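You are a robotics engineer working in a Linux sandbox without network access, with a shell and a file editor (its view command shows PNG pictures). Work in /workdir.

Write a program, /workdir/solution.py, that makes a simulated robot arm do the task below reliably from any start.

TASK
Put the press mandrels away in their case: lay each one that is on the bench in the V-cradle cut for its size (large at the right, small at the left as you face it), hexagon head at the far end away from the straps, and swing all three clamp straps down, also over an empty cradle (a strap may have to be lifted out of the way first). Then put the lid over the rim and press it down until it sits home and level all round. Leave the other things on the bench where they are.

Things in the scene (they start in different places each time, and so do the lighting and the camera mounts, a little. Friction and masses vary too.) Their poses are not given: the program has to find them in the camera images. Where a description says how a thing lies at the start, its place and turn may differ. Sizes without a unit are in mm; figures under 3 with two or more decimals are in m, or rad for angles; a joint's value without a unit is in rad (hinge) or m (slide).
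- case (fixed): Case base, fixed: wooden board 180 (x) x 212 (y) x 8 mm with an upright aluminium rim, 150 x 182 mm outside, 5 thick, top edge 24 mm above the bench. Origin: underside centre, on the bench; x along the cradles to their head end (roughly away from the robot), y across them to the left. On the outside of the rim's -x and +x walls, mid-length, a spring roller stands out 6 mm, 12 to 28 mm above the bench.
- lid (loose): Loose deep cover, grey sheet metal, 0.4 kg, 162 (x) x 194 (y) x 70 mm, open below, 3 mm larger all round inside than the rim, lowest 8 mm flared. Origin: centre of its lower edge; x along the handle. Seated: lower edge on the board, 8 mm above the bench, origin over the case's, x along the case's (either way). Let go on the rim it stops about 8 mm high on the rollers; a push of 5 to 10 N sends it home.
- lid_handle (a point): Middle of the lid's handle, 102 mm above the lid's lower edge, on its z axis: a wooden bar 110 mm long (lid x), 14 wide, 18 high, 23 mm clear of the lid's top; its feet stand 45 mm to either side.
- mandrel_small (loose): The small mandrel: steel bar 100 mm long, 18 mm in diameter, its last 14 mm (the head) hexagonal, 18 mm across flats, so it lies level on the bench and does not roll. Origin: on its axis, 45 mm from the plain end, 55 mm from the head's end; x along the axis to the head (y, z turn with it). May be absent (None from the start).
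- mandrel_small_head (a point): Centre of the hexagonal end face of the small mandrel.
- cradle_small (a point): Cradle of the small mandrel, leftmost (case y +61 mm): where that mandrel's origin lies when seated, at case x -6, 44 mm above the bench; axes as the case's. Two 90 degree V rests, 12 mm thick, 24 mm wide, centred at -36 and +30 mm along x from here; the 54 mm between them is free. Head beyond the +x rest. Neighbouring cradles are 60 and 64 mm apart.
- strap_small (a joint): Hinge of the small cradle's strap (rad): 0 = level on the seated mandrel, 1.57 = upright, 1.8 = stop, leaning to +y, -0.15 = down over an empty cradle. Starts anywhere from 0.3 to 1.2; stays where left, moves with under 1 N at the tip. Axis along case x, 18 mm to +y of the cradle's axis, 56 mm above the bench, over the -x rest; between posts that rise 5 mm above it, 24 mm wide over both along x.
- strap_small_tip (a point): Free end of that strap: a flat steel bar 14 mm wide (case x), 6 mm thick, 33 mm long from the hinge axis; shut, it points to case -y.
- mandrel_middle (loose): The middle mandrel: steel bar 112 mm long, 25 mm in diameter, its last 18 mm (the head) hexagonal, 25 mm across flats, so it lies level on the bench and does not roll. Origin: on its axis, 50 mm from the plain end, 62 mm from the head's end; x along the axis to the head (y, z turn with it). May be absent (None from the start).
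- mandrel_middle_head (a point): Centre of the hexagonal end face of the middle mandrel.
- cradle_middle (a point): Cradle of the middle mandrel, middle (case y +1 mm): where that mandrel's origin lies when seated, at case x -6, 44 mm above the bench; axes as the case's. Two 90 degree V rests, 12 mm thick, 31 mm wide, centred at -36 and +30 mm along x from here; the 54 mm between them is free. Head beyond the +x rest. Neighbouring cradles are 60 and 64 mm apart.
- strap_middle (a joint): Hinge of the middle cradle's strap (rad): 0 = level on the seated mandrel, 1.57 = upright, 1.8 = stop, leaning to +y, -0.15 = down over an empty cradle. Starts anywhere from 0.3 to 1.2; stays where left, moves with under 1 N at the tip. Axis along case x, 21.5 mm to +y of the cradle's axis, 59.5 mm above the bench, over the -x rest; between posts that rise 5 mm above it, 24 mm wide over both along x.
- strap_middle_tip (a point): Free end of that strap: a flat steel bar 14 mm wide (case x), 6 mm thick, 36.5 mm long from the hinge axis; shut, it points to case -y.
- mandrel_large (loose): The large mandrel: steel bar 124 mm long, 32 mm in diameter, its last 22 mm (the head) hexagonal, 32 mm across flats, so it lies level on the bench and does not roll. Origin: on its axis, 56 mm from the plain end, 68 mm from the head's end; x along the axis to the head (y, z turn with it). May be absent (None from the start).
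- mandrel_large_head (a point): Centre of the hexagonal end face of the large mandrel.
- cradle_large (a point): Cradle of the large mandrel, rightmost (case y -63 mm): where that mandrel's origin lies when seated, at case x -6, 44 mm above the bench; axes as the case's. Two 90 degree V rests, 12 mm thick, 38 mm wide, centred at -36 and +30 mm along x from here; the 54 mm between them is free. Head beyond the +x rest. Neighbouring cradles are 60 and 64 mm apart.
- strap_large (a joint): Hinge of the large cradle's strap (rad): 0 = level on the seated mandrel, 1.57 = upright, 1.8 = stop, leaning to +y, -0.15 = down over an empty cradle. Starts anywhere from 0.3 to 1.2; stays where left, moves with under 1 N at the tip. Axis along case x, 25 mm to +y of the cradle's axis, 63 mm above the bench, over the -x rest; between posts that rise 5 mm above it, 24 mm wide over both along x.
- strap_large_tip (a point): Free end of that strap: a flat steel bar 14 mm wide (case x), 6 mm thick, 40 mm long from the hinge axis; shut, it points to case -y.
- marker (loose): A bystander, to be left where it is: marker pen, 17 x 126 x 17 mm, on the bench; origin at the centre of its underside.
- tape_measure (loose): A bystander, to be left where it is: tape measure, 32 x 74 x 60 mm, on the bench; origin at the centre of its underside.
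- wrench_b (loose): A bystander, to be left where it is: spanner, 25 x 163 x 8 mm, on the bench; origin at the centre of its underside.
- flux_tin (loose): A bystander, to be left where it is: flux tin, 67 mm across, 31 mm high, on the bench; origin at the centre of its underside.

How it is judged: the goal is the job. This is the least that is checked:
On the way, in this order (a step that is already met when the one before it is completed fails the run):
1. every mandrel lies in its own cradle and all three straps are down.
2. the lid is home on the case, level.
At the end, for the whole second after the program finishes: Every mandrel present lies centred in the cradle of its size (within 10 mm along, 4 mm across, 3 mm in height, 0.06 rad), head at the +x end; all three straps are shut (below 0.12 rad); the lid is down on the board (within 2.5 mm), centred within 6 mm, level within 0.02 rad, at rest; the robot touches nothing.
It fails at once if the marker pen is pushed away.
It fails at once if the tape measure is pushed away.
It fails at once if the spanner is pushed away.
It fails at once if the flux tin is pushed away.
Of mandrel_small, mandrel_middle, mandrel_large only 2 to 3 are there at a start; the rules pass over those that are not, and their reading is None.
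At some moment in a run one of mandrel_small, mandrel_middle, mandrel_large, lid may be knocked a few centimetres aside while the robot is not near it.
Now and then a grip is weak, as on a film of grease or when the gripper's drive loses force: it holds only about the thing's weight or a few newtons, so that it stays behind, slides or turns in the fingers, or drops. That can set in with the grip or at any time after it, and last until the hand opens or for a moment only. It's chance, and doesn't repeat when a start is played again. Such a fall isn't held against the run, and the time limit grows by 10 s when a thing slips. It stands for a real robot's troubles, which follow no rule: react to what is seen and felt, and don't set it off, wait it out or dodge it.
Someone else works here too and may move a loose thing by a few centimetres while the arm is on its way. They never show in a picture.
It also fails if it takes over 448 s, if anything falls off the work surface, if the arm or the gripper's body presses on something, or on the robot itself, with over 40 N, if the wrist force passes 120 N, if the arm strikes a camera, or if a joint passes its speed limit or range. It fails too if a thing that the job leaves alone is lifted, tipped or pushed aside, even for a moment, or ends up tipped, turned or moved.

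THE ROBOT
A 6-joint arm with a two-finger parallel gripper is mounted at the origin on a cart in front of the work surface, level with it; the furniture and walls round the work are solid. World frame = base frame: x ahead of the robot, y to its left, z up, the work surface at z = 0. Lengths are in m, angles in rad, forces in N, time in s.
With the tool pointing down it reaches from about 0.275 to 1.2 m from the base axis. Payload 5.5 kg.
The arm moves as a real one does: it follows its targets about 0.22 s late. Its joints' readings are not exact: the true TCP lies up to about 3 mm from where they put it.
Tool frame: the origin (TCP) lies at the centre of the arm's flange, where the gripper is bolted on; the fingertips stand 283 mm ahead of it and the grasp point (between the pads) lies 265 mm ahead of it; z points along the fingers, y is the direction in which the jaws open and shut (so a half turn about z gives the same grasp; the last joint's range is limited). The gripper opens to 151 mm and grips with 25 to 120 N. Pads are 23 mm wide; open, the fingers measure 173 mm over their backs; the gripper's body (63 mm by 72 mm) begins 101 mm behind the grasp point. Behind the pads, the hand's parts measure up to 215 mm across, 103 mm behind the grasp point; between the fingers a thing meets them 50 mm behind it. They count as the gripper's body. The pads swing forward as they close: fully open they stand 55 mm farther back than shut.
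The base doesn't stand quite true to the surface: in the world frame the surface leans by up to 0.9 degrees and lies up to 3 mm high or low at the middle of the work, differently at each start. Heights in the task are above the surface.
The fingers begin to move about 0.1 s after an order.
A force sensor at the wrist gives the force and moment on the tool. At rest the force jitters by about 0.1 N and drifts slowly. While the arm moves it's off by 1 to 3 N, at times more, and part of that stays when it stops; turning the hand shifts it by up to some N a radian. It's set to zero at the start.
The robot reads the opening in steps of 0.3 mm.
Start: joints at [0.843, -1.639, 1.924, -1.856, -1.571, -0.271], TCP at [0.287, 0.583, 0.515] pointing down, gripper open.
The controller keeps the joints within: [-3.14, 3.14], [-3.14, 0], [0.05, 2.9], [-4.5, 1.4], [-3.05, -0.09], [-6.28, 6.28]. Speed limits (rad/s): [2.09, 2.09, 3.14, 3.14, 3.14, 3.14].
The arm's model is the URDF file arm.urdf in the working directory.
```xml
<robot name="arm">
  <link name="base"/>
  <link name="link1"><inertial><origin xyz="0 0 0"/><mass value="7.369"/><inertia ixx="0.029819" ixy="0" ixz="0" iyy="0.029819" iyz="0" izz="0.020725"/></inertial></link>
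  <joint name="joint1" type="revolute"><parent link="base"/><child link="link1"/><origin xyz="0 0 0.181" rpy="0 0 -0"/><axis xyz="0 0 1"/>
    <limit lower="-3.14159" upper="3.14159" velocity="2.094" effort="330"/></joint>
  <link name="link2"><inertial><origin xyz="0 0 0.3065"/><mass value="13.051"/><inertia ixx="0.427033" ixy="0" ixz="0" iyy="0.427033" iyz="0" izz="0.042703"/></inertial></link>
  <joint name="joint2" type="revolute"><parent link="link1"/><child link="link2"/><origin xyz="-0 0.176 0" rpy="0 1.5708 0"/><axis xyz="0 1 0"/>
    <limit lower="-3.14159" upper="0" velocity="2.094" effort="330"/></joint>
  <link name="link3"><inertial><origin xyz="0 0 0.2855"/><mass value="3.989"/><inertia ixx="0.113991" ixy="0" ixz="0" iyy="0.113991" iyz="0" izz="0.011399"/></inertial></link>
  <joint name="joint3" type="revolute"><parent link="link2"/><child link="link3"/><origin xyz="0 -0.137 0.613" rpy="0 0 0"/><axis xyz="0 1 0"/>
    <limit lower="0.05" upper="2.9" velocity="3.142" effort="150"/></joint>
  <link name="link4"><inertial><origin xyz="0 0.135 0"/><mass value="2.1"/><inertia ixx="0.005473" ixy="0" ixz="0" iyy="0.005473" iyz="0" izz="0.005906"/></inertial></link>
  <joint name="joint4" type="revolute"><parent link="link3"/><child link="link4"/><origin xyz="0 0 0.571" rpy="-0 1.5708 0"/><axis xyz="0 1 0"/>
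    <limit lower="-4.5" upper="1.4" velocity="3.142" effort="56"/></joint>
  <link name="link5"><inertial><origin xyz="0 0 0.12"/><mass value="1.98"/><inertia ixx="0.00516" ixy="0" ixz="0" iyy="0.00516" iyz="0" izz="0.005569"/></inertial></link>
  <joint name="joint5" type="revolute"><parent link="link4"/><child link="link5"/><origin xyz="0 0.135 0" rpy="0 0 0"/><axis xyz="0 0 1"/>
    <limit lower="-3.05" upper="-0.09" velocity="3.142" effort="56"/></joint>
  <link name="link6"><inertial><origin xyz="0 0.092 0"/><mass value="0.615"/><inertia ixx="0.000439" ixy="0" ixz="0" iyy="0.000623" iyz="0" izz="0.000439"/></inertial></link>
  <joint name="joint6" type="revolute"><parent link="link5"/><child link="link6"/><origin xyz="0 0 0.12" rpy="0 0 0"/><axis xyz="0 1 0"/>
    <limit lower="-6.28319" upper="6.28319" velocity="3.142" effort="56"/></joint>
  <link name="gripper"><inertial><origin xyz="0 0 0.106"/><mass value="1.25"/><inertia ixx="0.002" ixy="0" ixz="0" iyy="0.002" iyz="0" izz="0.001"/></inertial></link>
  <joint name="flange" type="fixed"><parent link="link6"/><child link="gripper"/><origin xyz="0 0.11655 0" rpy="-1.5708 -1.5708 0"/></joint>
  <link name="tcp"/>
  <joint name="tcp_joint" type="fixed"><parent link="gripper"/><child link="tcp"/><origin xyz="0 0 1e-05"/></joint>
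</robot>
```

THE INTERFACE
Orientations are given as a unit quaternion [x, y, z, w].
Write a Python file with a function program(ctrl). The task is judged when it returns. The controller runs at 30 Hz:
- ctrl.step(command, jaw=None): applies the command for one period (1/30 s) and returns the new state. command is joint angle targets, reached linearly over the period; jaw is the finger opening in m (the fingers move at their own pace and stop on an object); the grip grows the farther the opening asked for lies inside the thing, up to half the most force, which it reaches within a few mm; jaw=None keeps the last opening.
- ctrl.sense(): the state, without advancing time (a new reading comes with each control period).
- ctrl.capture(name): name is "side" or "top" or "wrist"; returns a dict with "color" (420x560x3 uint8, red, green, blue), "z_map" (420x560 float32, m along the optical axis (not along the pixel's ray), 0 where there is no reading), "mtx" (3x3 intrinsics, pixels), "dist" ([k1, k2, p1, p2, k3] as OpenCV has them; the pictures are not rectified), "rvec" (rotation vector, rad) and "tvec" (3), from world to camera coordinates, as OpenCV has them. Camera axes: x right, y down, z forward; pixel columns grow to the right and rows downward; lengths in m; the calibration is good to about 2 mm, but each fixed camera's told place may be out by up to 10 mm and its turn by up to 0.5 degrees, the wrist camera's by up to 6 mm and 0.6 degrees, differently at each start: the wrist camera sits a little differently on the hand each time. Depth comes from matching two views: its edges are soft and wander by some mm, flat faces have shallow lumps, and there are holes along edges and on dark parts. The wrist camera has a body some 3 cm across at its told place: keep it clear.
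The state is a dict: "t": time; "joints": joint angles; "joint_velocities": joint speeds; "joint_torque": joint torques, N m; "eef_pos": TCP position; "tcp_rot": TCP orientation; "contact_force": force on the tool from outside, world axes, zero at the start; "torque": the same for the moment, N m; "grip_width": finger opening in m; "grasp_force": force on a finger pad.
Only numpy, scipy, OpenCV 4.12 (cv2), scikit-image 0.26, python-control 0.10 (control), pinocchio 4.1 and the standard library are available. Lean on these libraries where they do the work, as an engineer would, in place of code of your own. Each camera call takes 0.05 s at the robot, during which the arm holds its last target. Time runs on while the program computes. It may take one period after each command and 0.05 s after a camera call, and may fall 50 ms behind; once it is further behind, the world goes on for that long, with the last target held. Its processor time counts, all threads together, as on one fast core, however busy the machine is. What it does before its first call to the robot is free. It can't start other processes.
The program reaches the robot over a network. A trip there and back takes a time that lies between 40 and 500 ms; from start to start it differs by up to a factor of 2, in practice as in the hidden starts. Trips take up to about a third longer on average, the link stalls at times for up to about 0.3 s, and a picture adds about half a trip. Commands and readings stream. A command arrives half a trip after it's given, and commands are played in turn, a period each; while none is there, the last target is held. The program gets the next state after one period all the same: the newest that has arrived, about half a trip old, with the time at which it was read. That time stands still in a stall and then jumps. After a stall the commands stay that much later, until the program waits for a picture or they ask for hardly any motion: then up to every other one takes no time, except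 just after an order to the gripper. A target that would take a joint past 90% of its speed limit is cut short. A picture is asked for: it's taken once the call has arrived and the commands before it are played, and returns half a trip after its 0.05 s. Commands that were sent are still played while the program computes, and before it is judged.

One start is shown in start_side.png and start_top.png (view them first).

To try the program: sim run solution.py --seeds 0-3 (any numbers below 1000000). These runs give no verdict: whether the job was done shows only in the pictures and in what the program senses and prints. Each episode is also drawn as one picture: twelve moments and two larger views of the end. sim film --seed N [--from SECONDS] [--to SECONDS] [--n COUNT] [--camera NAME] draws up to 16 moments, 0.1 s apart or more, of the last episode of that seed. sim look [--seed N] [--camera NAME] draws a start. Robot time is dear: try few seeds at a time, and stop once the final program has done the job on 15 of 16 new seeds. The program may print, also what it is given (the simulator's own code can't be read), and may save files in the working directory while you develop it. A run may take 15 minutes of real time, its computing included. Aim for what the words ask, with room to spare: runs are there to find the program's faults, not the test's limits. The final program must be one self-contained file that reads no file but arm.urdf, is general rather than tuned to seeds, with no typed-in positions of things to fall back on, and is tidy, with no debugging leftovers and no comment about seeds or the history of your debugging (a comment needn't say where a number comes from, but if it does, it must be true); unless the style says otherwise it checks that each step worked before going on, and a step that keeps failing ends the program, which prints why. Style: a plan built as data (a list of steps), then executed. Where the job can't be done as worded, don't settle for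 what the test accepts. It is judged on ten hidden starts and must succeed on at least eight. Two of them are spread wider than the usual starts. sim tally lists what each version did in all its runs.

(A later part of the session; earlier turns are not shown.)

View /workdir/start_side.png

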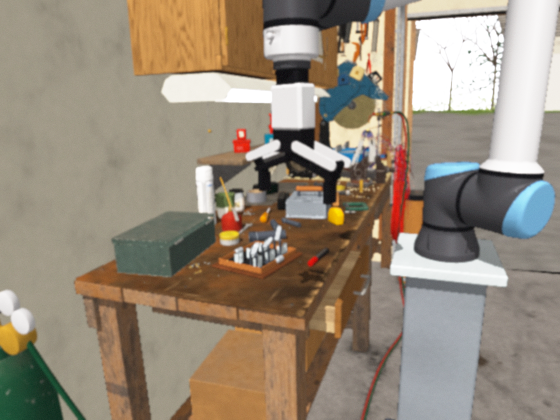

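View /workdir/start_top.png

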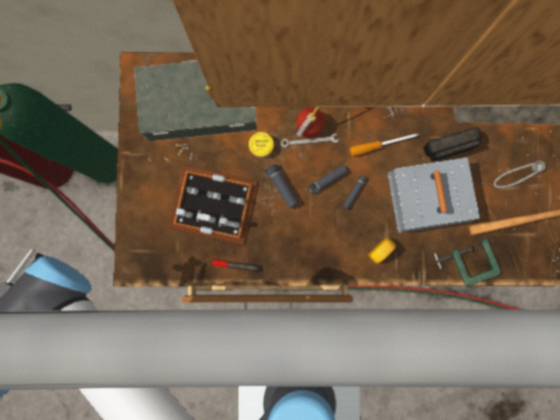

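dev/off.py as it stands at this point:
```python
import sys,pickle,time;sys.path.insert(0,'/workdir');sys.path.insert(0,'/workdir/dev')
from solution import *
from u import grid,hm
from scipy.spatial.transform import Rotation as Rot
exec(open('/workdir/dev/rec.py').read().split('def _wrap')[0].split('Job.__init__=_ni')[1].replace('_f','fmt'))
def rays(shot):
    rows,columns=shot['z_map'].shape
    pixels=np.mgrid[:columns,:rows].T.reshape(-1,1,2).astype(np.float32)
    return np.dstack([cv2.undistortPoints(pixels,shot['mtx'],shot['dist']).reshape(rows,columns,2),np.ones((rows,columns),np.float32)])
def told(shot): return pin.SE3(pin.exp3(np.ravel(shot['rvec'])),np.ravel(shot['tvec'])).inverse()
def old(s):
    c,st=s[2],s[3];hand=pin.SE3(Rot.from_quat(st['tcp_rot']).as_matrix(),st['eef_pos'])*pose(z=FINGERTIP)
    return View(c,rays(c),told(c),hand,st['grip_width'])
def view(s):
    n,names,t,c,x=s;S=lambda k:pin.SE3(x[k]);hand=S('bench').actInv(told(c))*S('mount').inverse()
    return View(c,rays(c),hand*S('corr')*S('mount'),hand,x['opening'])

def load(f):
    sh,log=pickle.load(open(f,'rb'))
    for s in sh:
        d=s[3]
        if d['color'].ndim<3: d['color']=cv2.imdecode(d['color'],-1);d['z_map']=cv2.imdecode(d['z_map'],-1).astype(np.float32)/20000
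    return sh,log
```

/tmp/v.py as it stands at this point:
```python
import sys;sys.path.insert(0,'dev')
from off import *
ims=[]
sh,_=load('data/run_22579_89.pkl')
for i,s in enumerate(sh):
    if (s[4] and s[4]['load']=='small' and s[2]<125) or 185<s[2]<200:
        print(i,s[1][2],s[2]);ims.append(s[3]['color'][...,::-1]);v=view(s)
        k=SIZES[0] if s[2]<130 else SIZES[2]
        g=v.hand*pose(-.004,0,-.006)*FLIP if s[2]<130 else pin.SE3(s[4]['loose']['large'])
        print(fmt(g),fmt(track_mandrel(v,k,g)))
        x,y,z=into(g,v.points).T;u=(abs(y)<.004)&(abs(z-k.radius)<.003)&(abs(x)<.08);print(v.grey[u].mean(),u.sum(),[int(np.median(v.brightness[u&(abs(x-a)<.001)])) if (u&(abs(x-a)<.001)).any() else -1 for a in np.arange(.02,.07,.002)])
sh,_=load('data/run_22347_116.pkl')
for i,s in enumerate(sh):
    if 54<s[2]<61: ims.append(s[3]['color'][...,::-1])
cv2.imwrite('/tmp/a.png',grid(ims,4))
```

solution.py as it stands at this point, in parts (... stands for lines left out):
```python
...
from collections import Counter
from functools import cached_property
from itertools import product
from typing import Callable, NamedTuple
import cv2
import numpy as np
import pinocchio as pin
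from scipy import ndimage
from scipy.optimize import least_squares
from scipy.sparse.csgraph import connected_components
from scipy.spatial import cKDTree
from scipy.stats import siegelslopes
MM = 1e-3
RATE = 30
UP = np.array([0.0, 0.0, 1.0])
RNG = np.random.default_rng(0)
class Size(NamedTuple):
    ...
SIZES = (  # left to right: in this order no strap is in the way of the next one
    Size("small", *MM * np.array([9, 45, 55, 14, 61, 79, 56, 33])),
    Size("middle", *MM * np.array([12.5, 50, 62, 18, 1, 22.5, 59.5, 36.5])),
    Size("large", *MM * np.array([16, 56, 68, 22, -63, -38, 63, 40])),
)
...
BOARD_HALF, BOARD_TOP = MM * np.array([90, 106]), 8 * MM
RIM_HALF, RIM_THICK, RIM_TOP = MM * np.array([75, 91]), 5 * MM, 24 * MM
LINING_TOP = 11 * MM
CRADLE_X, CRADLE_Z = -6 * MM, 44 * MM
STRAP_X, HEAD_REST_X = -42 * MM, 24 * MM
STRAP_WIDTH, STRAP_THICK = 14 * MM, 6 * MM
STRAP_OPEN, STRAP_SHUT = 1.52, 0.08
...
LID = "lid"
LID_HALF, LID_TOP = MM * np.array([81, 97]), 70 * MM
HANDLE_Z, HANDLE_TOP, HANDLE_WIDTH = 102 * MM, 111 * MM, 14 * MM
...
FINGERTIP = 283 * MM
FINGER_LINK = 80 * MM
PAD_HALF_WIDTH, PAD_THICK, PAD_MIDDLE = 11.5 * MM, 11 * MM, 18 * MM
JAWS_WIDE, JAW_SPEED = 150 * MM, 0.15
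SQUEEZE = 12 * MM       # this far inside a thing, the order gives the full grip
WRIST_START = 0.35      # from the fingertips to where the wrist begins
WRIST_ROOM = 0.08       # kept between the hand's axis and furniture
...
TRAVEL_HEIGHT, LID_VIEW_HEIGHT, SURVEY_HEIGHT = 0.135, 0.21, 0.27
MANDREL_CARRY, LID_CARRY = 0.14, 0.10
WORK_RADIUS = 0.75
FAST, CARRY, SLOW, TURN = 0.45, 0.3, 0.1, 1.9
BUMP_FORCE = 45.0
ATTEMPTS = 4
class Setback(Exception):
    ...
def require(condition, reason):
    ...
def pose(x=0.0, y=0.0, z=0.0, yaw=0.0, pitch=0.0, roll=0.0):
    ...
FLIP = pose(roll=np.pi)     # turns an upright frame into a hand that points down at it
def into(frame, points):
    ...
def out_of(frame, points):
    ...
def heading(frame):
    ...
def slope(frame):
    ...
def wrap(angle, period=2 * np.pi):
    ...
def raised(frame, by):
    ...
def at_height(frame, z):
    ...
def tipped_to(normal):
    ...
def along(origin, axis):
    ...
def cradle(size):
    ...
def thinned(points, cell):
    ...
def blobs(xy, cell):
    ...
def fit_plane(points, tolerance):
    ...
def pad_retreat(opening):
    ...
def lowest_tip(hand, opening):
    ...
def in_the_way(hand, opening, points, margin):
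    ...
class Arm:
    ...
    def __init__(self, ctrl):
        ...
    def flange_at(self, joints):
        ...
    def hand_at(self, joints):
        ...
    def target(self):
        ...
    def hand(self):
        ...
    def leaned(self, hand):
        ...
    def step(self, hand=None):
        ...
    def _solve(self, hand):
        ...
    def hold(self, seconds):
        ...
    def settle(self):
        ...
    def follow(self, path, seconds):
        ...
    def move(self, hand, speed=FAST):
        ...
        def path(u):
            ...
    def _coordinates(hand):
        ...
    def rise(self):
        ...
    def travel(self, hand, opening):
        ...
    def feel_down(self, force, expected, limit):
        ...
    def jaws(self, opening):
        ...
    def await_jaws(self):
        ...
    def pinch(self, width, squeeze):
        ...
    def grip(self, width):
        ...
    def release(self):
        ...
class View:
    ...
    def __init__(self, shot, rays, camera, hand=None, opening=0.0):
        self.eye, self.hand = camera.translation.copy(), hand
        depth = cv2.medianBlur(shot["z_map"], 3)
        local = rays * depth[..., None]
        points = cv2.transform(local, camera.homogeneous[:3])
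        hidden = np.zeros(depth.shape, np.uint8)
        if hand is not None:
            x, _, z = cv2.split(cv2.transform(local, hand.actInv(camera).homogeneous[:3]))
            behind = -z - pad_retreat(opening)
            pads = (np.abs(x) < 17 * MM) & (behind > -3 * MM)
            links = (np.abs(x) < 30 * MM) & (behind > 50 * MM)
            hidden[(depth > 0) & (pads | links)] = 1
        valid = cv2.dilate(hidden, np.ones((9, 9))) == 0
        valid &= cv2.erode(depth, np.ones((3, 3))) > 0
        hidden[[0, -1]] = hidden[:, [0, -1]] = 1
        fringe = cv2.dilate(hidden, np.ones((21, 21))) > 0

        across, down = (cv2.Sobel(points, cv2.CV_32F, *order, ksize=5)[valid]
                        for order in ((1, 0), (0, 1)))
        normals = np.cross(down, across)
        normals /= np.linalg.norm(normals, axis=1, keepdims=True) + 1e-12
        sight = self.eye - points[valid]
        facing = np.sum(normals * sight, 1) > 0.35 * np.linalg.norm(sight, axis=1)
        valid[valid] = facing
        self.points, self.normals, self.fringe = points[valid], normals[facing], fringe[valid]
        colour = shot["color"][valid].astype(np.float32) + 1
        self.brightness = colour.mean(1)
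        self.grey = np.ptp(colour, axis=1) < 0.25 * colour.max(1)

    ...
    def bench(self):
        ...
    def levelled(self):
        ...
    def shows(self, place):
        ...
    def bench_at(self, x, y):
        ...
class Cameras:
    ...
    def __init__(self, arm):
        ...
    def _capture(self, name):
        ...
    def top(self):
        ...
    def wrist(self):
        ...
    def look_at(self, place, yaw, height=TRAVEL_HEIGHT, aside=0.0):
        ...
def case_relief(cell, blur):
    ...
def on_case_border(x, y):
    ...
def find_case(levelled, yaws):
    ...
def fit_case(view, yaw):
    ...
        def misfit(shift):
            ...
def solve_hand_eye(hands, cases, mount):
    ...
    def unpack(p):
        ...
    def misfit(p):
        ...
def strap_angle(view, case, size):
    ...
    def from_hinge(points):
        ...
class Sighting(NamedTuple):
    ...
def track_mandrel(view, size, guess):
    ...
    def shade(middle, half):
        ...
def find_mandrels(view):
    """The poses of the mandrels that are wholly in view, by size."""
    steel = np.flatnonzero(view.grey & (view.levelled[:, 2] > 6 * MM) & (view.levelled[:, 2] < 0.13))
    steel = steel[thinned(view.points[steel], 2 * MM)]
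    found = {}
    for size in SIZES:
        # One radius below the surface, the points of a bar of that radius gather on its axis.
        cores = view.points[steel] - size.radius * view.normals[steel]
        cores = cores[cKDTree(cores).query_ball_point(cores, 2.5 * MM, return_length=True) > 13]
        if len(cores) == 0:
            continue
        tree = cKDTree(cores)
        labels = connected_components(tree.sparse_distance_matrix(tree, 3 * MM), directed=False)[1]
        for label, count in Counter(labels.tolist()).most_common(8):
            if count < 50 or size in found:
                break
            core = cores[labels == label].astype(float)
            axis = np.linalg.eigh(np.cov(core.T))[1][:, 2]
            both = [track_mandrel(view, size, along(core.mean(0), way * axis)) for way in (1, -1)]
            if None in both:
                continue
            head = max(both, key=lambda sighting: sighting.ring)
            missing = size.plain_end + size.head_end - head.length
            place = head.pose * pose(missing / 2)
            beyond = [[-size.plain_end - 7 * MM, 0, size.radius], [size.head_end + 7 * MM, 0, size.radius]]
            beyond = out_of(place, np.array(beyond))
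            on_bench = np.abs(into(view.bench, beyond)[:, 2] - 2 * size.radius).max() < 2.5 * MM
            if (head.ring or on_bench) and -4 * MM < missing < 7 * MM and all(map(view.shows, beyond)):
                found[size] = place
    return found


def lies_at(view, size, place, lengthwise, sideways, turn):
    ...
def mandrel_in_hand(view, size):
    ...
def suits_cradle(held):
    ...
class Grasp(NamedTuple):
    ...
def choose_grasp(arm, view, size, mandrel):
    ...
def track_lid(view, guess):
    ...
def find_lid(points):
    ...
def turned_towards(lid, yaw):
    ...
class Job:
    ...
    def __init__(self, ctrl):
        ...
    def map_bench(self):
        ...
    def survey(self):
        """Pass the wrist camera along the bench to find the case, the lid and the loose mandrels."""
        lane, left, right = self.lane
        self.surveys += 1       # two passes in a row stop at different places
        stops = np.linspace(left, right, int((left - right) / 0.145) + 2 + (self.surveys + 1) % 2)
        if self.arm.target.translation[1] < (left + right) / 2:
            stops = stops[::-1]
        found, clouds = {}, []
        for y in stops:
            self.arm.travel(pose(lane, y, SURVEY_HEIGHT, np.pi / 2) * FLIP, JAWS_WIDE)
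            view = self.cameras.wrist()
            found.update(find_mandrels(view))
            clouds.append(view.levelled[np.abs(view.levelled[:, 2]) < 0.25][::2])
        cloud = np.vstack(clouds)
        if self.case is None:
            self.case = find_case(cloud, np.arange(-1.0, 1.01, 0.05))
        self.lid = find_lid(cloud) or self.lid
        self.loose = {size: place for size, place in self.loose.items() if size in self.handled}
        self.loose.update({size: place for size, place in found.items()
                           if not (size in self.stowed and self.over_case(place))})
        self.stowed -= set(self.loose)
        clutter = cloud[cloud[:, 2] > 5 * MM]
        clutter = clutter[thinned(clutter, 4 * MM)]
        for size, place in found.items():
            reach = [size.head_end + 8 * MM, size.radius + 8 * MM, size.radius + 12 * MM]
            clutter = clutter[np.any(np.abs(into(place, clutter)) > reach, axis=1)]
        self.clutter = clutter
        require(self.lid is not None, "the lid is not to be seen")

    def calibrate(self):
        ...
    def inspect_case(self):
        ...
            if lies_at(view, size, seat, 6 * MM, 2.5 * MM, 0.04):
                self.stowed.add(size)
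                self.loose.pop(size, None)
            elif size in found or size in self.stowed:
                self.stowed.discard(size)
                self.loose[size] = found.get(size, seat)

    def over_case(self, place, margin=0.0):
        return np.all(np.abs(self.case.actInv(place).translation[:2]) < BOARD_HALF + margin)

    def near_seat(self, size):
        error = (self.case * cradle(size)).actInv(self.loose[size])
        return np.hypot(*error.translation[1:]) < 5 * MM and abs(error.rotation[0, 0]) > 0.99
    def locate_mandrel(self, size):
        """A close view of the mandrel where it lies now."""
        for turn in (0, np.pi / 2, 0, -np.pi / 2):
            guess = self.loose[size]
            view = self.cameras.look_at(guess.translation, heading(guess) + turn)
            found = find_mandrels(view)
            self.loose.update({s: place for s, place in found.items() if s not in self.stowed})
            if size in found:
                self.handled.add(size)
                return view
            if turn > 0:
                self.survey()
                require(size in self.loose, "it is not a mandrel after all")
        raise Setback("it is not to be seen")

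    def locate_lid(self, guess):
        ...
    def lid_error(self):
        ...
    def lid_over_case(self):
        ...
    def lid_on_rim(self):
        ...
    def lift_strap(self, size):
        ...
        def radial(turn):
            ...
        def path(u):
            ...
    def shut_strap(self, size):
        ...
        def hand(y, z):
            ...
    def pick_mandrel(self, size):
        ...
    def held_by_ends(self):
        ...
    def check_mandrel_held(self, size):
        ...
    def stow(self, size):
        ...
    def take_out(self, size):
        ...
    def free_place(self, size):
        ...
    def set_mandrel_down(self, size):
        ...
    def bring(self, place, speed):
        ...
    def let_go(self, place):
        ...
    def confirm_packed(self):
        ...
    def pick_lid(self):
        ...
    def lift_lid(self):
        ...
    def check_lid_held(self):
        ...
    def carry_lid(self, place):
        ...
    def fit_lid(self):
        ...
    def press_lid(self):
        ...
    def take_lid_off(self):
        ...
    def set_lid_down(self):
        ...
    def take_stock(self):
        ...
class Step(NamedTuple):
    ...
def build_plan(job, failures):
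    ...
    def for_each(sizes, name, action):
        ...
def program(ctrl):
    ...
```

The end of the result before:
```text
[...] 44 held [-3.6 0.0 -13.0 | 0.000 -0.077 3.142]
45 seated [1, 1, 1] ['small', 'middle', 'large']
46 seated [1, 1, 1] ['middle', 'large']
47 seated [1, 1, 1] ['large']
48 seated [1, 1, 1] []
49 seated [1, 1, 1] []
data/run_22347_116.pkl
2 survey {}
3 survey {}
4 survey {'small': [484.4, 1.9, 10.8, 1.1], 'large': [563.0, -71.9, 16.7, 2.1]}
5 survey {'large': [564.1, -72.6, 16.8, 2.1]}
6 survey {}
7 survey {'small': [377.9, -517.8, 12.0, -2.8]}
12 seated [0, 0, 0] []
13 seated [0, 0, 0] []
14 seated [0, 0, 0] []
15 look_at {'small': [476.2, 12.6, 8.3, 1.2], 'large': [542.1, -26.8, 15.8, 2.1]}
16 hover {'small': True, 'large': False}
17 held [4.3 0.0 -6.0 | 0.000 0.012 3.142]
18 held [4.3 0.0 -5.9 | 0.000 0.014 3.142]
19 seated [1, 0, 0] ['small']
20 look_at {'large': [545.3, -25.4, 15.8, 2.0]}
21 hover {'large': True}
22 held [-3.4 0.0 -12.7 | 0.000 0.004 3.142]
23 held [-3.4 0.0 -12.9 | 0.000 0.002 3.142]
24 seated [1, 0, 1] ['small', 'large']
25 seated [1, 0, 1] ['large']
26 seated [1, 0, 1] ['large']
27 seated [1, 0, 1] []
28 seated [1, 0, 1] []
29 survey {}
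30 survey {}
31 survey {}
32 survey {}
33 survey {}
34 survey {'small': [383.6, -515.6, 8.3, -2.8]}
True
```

```bash
cd /workdir; cat > /tmp/v.py <<'E'
import sys,glob;sys.path.insert(0,'dev')
from off import *
for f in glob.glob('data/r*.pkl'):
  sh,_=load(f)
  for i,s in enumerate(sh):
    if s[0]!='wrist' or s[4] is None or not('survey' in s[1] or 'locate_mandrel' in s[1]): continue
    v=view(s)
    for k,p in find_mandrels(v).items():
        t=track_mandrel(v,k,p);x,y,z=into(p,v.points).T;u=(abs(x)<.04)&(abs(np.hypot(y,z)-k.radius)<.002)&(z>0)
        ang=np.degrees(np.arctan2(y[u],z[u]));r=least_squares(lambda p:np.hypot(y[u]-p[0],z[u]-p[1])-p[2],[0,0,k.radius]).x[2]
        print(f[-12:],i,k.name,'PH' if p.translation[1]<-.45 else '  ','len %.1f ring %.0f'%(t.length*1000,t.ring),'arc %.0f'%np.ptp(np.percentile(ang,[3,97])),'dr %.1f'%((r-k.radius)*1000),'rms %.2f'%(1000*np.std(np.hypot(y,z)[u])),'grey %.2f'%v.grey[u].mean(),'h',np.round(into(v.bench,out_of(p,np.array([[-.045,0,0],[.055,0,0]])))[:,2]*1000-k.radius*1000,1))
E
python3 /tmp/v.py
```

```text
22579_89.pkl 3 middle    len 110.4 ring 247 arc 102 dr -1.2 rms 0.78 grey 1.00 h [-2.5  0. ]
22579_89.pkl 4 small    len 99.2 ring 231 arc 119 dr -1.4 rms 0.83 grey 0.99 h [-0.5 -0.6]
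22579_89.pkl 4 middle    len 109.9 ring 247 arc 90 dr -2.2 rms 0.74 grey 1.00 h [-1.4 -0.2]
22579_89.pkl 4 large    len 120.4 ring 164 arc 101 dr -1.5 rms 0.57 grey 1.00 h [-1.1 -0.1]
22579_89.pkl 5 small    len 98.5 ring 247 arc 130 dr -1.0 rms 0.64 grey 0.98 h [-1.7  0. ]
22579_89.pkl 5 large    len 123.8 ring 234 arc 101 dr -1.1 rms 0.59 grey 1.00 h [-0.7 -0.1]
22579_89.pkl 7 small PH len 95.2 ring 0 arc 118 dr 0.4 rms 0.67 grey 0.84 h [-1.3 -1.3]
22579_89.pkl 16 small    len 98.9 ring 246 arc 101 dr -0.4 rms 0.42 grey 1.00 h [-0.4 -0.3]
22579_89.pkl 16 large    len 122.9 ring 246 arc 102 dr -0.3 rms 0.44 grey 1.00 h [-0.6  0.2]
22579_89.pkl 20 small    len 100.6 ring 0 arc 109 dr 0.0 rms 0.46 grey 1.00 h [ 0.3 -0.7]
22579_89.pkl 20 middle    len 110.7 ring 236 arc 99 dr -0.6 rms 0.50 grey 1.00 h [-1.1 -0. ]
22579_89.pkl 21 small    len 98.5 ring 122 arc 108 dr -0.5 rms 0.41 grey 1.00 h [-0.4 -0. ]
22579_89.pkl 23 small    len 97.0 ring 227 arc 106 dr -0.4 rms 0.41 grey 1.00 h [-0.6 -0.1]
22579_89.pkl 23 middle    len 109.7 ring 237 arc 98 dr -0.6 rms 0.50 grey 1.00 h [-0.9 -0. ]
22579_89.pkl 27 small    len 100.1 ring 113 arc 105 dr -0.2 rms 0.43 grey 1.00 h [-0.4 -0.1]
22579_89.pkl 27 middle    len 110.0 ring 237 arc 99 dr -0.6 rms 0.47 grey 1.00 h [-0.7 -0.1]
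22579_89.pkl 29 small    len 98.9 ring 234 arc 106 dr 0.1 rms 0.41 grey 1.00 h [-0.1 -0.4]
22579_89.pkl 29 middle    len 110.1 ring 237 arc 100 dr -0.8 rms 0.48 grey 1.00 h [-0.8 -0.1]
22579_89.pkl 34 middle    len 110.5 ring 254 arc 98 dr -0.4 rms 0.46 grey 1.00 h [-0.7  0. ]
22579_89.pkl 39 large    len 122.6 ring 243 arc 99 dr -0.3 rms 0.46 grey 1.00 h [-0.6 -0.1]
22579_89.pkl 41 large    len 122.3 ring 244 arc 97 dr -0.2 rms 0.46 grey 1.00 h [-0.7  0. ]
22336_45.pkl 3 middle    len 108.7 ring 231 arc 102 dr -1.1 rms 0.62 grey 0.99 h [-0.6 -0.2]
22336_45.pkl 4 middle    len 109.8 ring 231 arc 98 dr -1.5 rms 0.54 grey 1.00 h [-1.2 -0.6]
22336_45.pkl 5 large    len 123.5 ring 213 arc 96 dr -1.7 rms 0.73 grey 1.00 h [0.  0.1]
22336_45.pkl 15 middle    len 110.8 ring 241 arc 99 dr -0.2 rms 0.46 grey 1.00 h [-0.4 -0.4]
22336_45.pkl 21 large    len 122.7 ring 226 arc 103 dr -0.3 rms 0.40 grey 1.00 h [-0.8  0.3]
2347_116.pkl 4 small    len 97.1 ring 216 arc 118 dr -1.7 rms 0.64 grey 1.00 h [-0.7 -0.6]
2347_116.pkl 4 large    len 122.5 ring 215 arc 91 dr -2.4 rms 0.93 grey 1.00 h [-2.   0.4]
2347_116.pkl 5 large    len 119.6 ring 199 arc 97 dr -1.1 rms 0.57 grey 1.00 h [-1.1  0. ]
2347_116.pkl 7 small PH len 97.7 ring 0 arc 113 dr -0.8 rms 0.69 grey 0.95 h [-1.6 -1.8]
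2347_116.pkl 15 small    len 99.1 ring 240 arc 96 dr -1.8 rms 0.82 grey 1.00 h [-1.6 -0.1]
2347_116.pkl 15 large    len 123.4 ring 239 arc 98 dr -0.9 rms 0.38 grey 1.00 h [-0.8 -0.2]
2347_116.pkl 20 large    len 122.5 ring 129 arc 100 dr -0.6 rms 0.50 grey 1.00 h [-0.7  0.3]
2347_116.pkl 34 small PH len 96.1 ring 0 arc 118 dr 0.1 rms 0.65 grey 0.95 h [-0.9 -1.8]
data/r0.pkl 4 small    len 96.3 ring 125 arc 109 dr -1.6 rms 0.66 grey 1.00 h [-0.6 -0.1]
data/r0.pkl 4 middle    len 108.1 ring 222 arc 103 dr -1.6 rms 0.72 grey 1.00 h [-1.2 -0.2]
data/r0.pkl 5 small    len 99.1 ring 220 arc 122 dr -1.3 rms 0.61 grey 0.99 h [-0.4 -0.6]
data/r0.pkl 7 small PH len 97.0 ring 0 arc 118 dr 0.4 rms 0.69 grey 0.80 h [-1.6 -1.9]
data/r0.pkl 15 small    len 99.3 ring 235 arc 99 dr -1.2 rms 0.47 grey 1.00 h [-0.4 -0.3]
data/r0.pkl 17 small    len 96.7 ring 240 arc 102 dr -0.3 rms 0.47 grey 1.00 h [-0.4 -0.1]
data/r0.pkl 22 middle    len 109.1 ring 236 arc 99 dr -0.3 rms 0.43 grey 1.00 h [-0.6  0.2]
```

```bash
cd /workdir; cat > /tmp/v.py <<'E'
import sys,glob;sys.path.insert(0,'dev')
from off import *
for f in glob.glob('data/r*.pkl'):
  sh,_=load(f)
  for i,s in enumerate(sh[:8]):
    if s[0]!='wrist' or s[4] is None or not('survey' in s[1]): continue
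    v=view(s);c=s[3]
    for k,p in find_mandrels(v).items():
        uv=cv2.projectPoints(out_of(p,np.array([[a,0,k.radius] for a in np.linspace(-.035,.03,20)])),c['rvec'],c['tvec'],c['mtx'],c['dist'])[0][:,0].round().astype(int)
        print(f[-12:],i,k.name,'PH' if p.translation[1]<-.45 else '  ',np.median(c['color'][uv[:,1],uv[:,0]],0))
for i in range(1,29):
    if i in(7,8):continue
    im=cv2.imread(f'pics/look_{i}.png')[:,:,::-1].astype(float)[150:260,330:520];g=im.min(2)>0.75*im.max(2);g&=im.mean(2)>110;print(np.round(np.median(im[g],0)/np.median(im[g][:,1]),2),end=' ')
E
python3 /tmp/v.py
```

```text
22579_89.pkl 3 middle    [86. 88. 90.]
22579_89.pkl 4 small    [155.  158.  161.5]
22579_89.pkl 4 middle    [160.5 164.  167. ]
22579_89.pkl 4 large    [78. 80. 81.]
22579_89.pkl 5 small    [154.  157.5 160.5]
22579_89.pkl 5 large    [161. 164. 168.]
22579_89.pkl 7 small PH [133.  167.5 137.5]
22336_45.pkl 3 middle    [131.  134.5 144. ]
22336_45.pkl 4 middle    [146.5 150.5 161.5]
22336_45.pkl 5 large    [128.  131.5 140.5]
2347_116.pkl 4 small    [156.  157.  156.5]
2347_116.pkl 4 large    [158. 158. 158.]
2347_116.pkl 5 large    [148.  146.  145.5]
2347_116.pkl 7 small PH [142.  172.5 138.5]
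data/r0.pkl 4 small    [132.5 138.  143. ]
data/r0.pkl 4 middle    [134.5 139.  144. ]
data/r0.pkl 5 small    [137.5 141.5 147. ]
data/r0.pkl 7 small PH [64.  81.5 69.5]
[0.96 1.   1.  ] [0.99 1.   1.01] [0.94 1.   0.99] [0.99 1.   1.03] [0.98 1.   1.01] [1.03 1.   1.03] [0.96 1.   1.05] [0.96 1.   1.02] [1.02 1.   0.97] [0.98 1.   1.05] [0.98 1.   1.01] [0.93 1.   1.02] [1.   1.   1.02] [0.94 1.   1.  ] [0.97 1.   0.99] [0.92 1.   1.  ] [0.99 1.   1.02] [0.97 1.   0.95] [0.96 1.   1.01] [0.94 1.   0.98] [0.99 1.   1.05] [0.98 1.   1.04] [0.97 1.   1.  ] [0.99 1.   1.  ] [1.   1.   1.04] [0.99 1.   1.03]
```

```bash
cd /workdir; python3 - <<'E'
s=open('solution.py').read()
def rep(a,b):
    global s
    assert s.count(a)==1,a
    s=s.replace(a,b)
rep('''            beyond = [[-size.plain_end - 7 * MM, 0, size.radius], [size.head_end + 7 * MM, 0, size.radius]]
            beyond = out_of(place, np.array(beyond))
            on_bench = np.abs(into(view.bench, beyond)[:, 2] - 2 * size.radius).max() < 2.5 * MM
            if (head.ring or on_bench) and -4 * MM < missing < 7 * MM and all(map(view.shows, beyond)):
''','''            beyond_ends = [place.act(np.array([x, 0, size.radius]))
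                           for x in (-size.plain_end - 7 * MM, size.head_end + 7 * MM)]
            if head.ring and -4 * MM < missing < 7 * MM and all(map(view.shows, beyond_ends)):
''')
rep('''        self.grey = np.ptp(colour, axis=1) < 0.25 * colour.max(1)
''','''        greenish = colour[:, 1] > 1.08 * self.brightness
        self.grey = (np.ptp(colour, axis=1) < 0.25 * colour.max(1)) & ~greenish
''')
rep('''        self.loose.update({size: place for size, place in found.items()
                           if not (size in self.stowed and self.over_case(place))})
        self.stowed -= set(self.loose)
''','''        self.note_mandrels(found)
''')
rep('''            self.loose.update({s: place for s, place in found.items() if s not in self.stowed})
''','''            self.note_mandrels(found)
''')
rep('''    def over_case(self, place''','''    def note_mandrels(self, found):
        self.loose.update({size: place for size, place in found.items() if size not in self.stowed})

    def over_case(self, place''')
open('solution.py','w').write(s)
E
cat > dev/inj.py <<'E'
# ---- fault injection: (load, case-frame y beyond which the jaws blink open)
_os_step=_Rec.step
_blink=[0,0]
def _step(s,q,j=None):
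    job=_J[0] if _J else None
    if _blink[0]>0: _blink[0]-=1; j=_blink[1]
    elif job is not None and getattr(job,'load',None) is not None and job.arm.carrying and DROPS:
        name=getattr(job.load,'name',job.load);p=job.case.actInv(job.arm.target).translation
        if name==DROPS[0][0] and p[1]>DROPS[0][1] and p[2]>0.1:
            print('   >>> DROP',DROPS.pop(0),np.round(p,3),job.arm.state['t']);_blink[:]=[12,job.arm.width+.012]
    return _os_step(s,q,j)
_Rec.step=_step
_itw=in_the_way
def in_the_way(hand,opening,points,margin):
    if ENDS and opening<.08: return True
    r=_itw(hand,opening,points,margin)
    return r
_og=Arm.grip
def _g(self,w):
    if w>.08 and ENDS: ENDS.pop()
    _og(self,w)
Arm.grip=_g
E
cat > dev/inject.sh <<'E'
#!/bin/bash
cd /workdir; (cat solution.py dev/rec.py; echo "$2"; cat dev/inj.py) > dev/trial_$1.py; sim run dev/trial_$1.py --seeds $1 > data/log_$1.txt 2>&1
E
chmod +x dev/inject.sh
time (dev/inject.sh 4 "DROPS=[('small',-.05),('middle',-.045),('lid',-.2)];ENDS=[]" &
dev/inject.sh 5 "DROPS=[('large',-.13),('lid',-.06)];ENDS=[1]" & wait); cat data/log_4.txt data/log_5.txt
```

```text
seed 4: ran (184.7 s, 19.9 s of it while the program computed)
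  peaks (forces smoothed over 0.04 s; joint_speed as a share of its limit): {'wrist_N': 29.39, 'joint_speed': 0.62}
  printed:
       0.0 s  map the bench
                 . map_bench ((0.5017, 0.3657, -0.4374), (0.6243, 0.1537, 0.5184))
       0.0 s  find the things
                 . survey ({middle:[539.3 73.7 14.8 | 2.050 -0.010 0.000], small:[463.3 -87.8 11.7 | -1.178 -0.018 0.000], large:[562.9 -157.2 18.2 | 1.675 -0.011 0.000]}, [533.0 -354.8 -0.4 | -0.258 -0.000 0.001])
      15.9 s  calibrate the wrist camera
                 . solve_hand_eye ([-1.6 0.1 0.3 | -0.002 0.003 -0.003], [506.9 298.8 1.3 | -0.209 0.006 -0.003], 0.0005)
                 . feel_down (0.0000, 0.0064)
      38.0 s  inspect the case
                 . inspect_case ({small:0.4000, middle:0.7400, large:0.7400}, ())
      40.7 s  lift the small strap
                 . inspect_case ({small:1.7800, middle:0.7400, large:0.7300}, ())
      49.0 s  lift the middle strap
                 . inspect_case ({small:1.7700, middle:1.8400, large:0.7400}, ())
      57.1 s  lift the large strap
                 . inspect_case ({small:1.7800, middle:1.8400, large:1.7300}, ())
      65.1 s  stow the small mandrel
                 . choose_grasp ([465.9 -88.9 8.8 | -1.212 0.001 0.000], [4.0 0.0 -7.0 | 0.000 0.000 3.142], 0.0380)
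                 . mandrel_in_hand [-3.2 0.0 -5.4 | 0.000 0.003 3.142]
       >>> DROP ('small', -0.05) [ 0.008 -0.045  0.134] 79.0833
              setback: it slipped out of the fingers
      80.2 s  take stock
                 . inspect_case ({small:1.7800, middle:1.8200, large:1.7400}, ())
      83.2 s  stow the small mandrel
                 . survey ({small:[511.3 335.0 0.0 | -0.264 0.000 0.000], middle:[540.2 71.9 12.8 | 2.051 -0.014 -0.000], large:[564.0 -159.0 16.8 | 1.687 -0.013 -0.000]}, [534.1 -355.8 -0.4 | -0.258 0.000 0.000])
              setback: it is not to be seen
     113.7 s  take stock
                 . inspect_case ({small:1.7800, middle:1.8200, large:1.7500}, ())
     118.3 s  stow the small mandrel
                 . survey ({small:[511.3 335.0 0.0 | -0.264 0.000 0.000], middle:[540.4 73.9 13.0 | 2.060 -0.001 0.000], large:[564.0 -158.1 16.3 | 1.687 0.003 -0.000]}, [534.0 -355.8 -0.4 | -0.260 0.001 0.000])
              setback: it is not to be seen
     148.7 s  take stock
                 . inspect_case ({small:1.7800, middle:1.6600, large:1.7400}, ())
     153.1 s  stow the small mandrel
                 . survey ({small:[511.3 335.0 0.0 | -0.264 0.000 0.000], middle:[540.1 71.8 12.9 | 2.043 -0.016 0.000], large:[563.7 -159.1 16.6 | 1.687 -0.014 -0.000]}, [534.2 -355.7 -0.4 | -0.265 0.000 0.000])
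              setback: there is no room for the fingers beside it
    Stopped: could not stow the small mandrel in 4 attempts (there is no room for the fingers beside it).
    data/run_23428_146.pkl
seed 4 drawn, picture: /workdir/pics/film_10_4.png
1 run
seed 5: ran (290.97 s, 14.53 s of it while the program computed)
  peaks (forces smoothed over 0.04 s; joint_speed as a share of its limit): {'wrist_N': 29.09, 'joint_speed': 0.72}; upsets: ['lid knocked at 57.9 s']
  printed:
       0.0 s  map the bench
                 . map_bench ((0.5129, 0.3643, -0.4272), (0.6229, 0.1382, 0.4893))
       0.0 s  find the things
                 . survey ({small:[503.3 125.2 4.6 | -2.000 -0.002 0.000], large:[507.8 -23.8 10.2 | -2.009 0.003 0.000], middle:[593.4 -90.5 6.7 | 2.052 -0.025 -0.000]}, [492.7 -258.4 0.3 | -0.612 -0.001 -0.002])
      14.1 s  calibrate the wrist camera
                 . solve_hand_eye ([-5.0 -1.5 -0.1 | -0.010 -0.001 0.001], [464.1 355.0 0.2 | -0.131 0.000 0.014], 0.0002)
                 . feel_down (0.0000, 0.0046)
      33.5 s  inspect the case
                 . inspect_case ({small:0.7300, middle:0.5200, large:0.9000}, ())
      36.2 s  lift the small strap
                 . inspect_case ({small:1.7600, middle:0.5200, large:0.8900}, ())
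      44.2 s  lift the middle strap
                 . inspect_case ({small:1.7500, middle:1.8000, large:0.9000}, ())
      52.1 s  lift the large strap
                 . inspect_case ({small:1.7600, middle:1.8000, large:1.6800}, ())
      59.8 s  stow the small mandrel
                 . choose_grasp ([501.3 118.8 8.7 | -1.968 -0.016 0.000], [5.0 0.0 -23.0 | 1.571 -0.000 3.142], 0.1200)
              setback: it needs another grasp
      73.8 s  take stock
                 . feel_down (0.0070, 0.0064)
                 . inspect_case ({small:1.7600, middle:1.7900, large:1.7000}, ())
      86.8 s  stow the middle mandrel
                 . choose_grasp ([590.4 -94.5 12.9 | 2.060 -0.005 0.000], [3.6 -0.8 -8.7 | -0.002 0.046 3.055], 0.0450)
                 . mandrel_in_hand [-2.6 0.0 -8.0 | 0.000 0.051 3.142]
                 . mandrel_in_hand [-3.1 0.0 -8.0 | 0.000 0.050 3.142]
                 . feel_down (0.0060, 0.0064)
                 . inspect_case ({small:1.7400, middle:1.8000, large:1.6800}, (middle))
     109.2 s  stow the large mandrel
                 . choose_grasp ([505.8 -28.5 16.2 | -1.960 -0.001 0.000], [4.0 -0.0 -13.6 | 0.000 0.000 3.142], 0.0520)
                 . mandrel_in_hand [-2.6 0.0 -13.4 | 0.000 0.009 3.142]
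       >>> DROP ('large', -0.13) [ 0.016 -0.129  0.127] 123.3167
              setback: it slipped out of the fingers
     124.3 s  take stock
                 . inspect_case ({small:1.7400, middle:1.7800, large:1.7200}, (middle))
     127.2 s  stow the large mandrel
                 . choose_grasp ([465.4 176.0 16.1 | 0.120 -0.010 0.000], [4.0 -0.0 -13.6 | 0.000 -0.000 3.142], 0.0520)
                 . mandrel_in_hand [-2.7 0.0 -12.9 | 0.000 -0.002 3.142]
                 . mandrel_in_hand [-3.1 0.0 -13.0 | 0.000 -0.001 3.142]
                 . feel_down (0.0060, 0.0061)
                 . inspect_case ({small:1.7600, middle:1.7800, large:1.7200}, (large, middle))
     146.3 s  stow the small mandrel
                 . choose_grasp ([493.5 112.6 9.1 | 0.000 -0.004 -0.000], [4.0 -0.0 -7.2 | 0.000 -0.000 3.142], 0.0380)
                 . mandrel_in_hand [-3.7 0.0 -6.5 | 0.000 0.003 3.142]
                 . mandrel_in_hand [-3.7 0.0 -6.6 | 0.000 0.002 3.142]
                 . feel_down (0.0060, 0.0065)
                 . inspect_case ({small:1.7600, middle:1.7800, large:1.7000}, (small, large, middle))
     166.8 s  shut the small strap
                 . feel_down (0.0030, 0.0030)
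                 . inspect_case ({small:0.0300, middle:1.7800, large:1.7000}, (small, large, middle))
     175.2 s  shut the middle strap
                 . feel_down (0.0030, 0.0030)
                 . inspect_case ({small:0.0300, middle:0.0200, large:1.7000}, (small, large, middle))
     183.6 s  shut the large strap
                 . feel_down (0.0030, 0.0029)
                 . inspect_case ({small:0.0300, middle:0.0300, large:0.0200}, (small, large, middle))
     191.9 s  confirm that all is packed
                 . inspect_case ({small:0.0300, middle:0.0200, large:0.0100}, (small, large, middle))
     193.6 s  put the lid over the rim
                 . locate_lid ([509.9 -302.7 1.2 | -0.593 -0.002 -0.002], (0.6592, 0.4612, -0.0068, 0.0030))
                 . check_lid_held [-0.7 0.0 84.4 | -0.003 -0.001 -3.141]
       >>> DROP ('lid', -0.06) [ 0.012 -0.055  0.184] 208.2083
              setback: it slipped out of the fingers
     209.2 s  take stock
                 . locate_lid ([467.6 291.7 19.0 | -0.138 0.097 0.112], (0.0633, 0.0062, 0.0110, 0.1480))
     211.7 s  take the lid off the case
                 . locate_lid ([467.6 291.7 19.1 | -0.139 0.097 0.111], (0.0633, 0.0071, 0.0111, 0.1475))
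                 . check_lid_held [1.9 0.8 90.7 | -0.005 0.007 3.136]
                 . check_lid_held [1.6 0.7 90.8 | -0.004 0.006 3.136]
                 . feel_down (0.0090, 0.0094)
                 . inspect_case ({small:0.0400, middle:0.0100, large:0.0200}, (small, large, middle))
     233.5 s  confirm that all is packed
                 . inspect_case ({small:0.0400, middle:0.0200, large:0.0100}, (small, large, middle))
     235.1 s  put the lid over the rim
                 . locate_lid ([509.8 -302.2 1.2 | -0.593 -0.003 -0.001], (0.6587, 0.4617, -0.0068, 0.0030))
              setback: it slipped out of the fingers
     245.2 s  take stock
                 . locate_lid ([509.8 -302.3 1.2 | -0.590 -0.003 -0.001], (0.6588, 0.4589, -0.0068, 0.0029))
                 . inspect_case ({small:0.0400, middle:0.0200, large:0.0200}, (small, large, middle))
     251.2 s  confirm that all is packed
                 . inspect_case ({small:0.0400, middle:0.0200, large:0.0100}, (small, large, middle))
     252.5 s  put the lid over the rim
                 . locate_lid ([509.8 -302.4 1.2 | -0.591 -0.002 -0.002], (0.6589, 0.4600, -0.0068, 0.0029))
                 . check_lid_held [0.0 0.1 84.3 | -0.006 -0.001 -3.141]
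                 . check_lid_held [0.3 0.2 84.3 | -0.007 -0.001 -3.141]
                 . feel_down (0.0160, 0.0212)
                 . locate_lid ([464.8 355.4 8.8 | -0.140 -0.006 0.001], (0.0008, 0.0082, 0.0008, 0.0056))
     281.3 s  press the lid home
                 . feel_down (0.0048, 0.0048)
                 . locate_lid ([464.8 355.3 8.3 | -0.134 -0.001 0.001], (0.0007, 0.0023, 0.0003, 0.0011))
    Done: the mandrels are strapped in and the lid is home.
    data/run_23898_39.pkl
seed 5 drawn, picture: /workdir/pics/film_9_5.png
1 run

real	17m14.090s
user	0m0.149s
sys	0m0.044s
```

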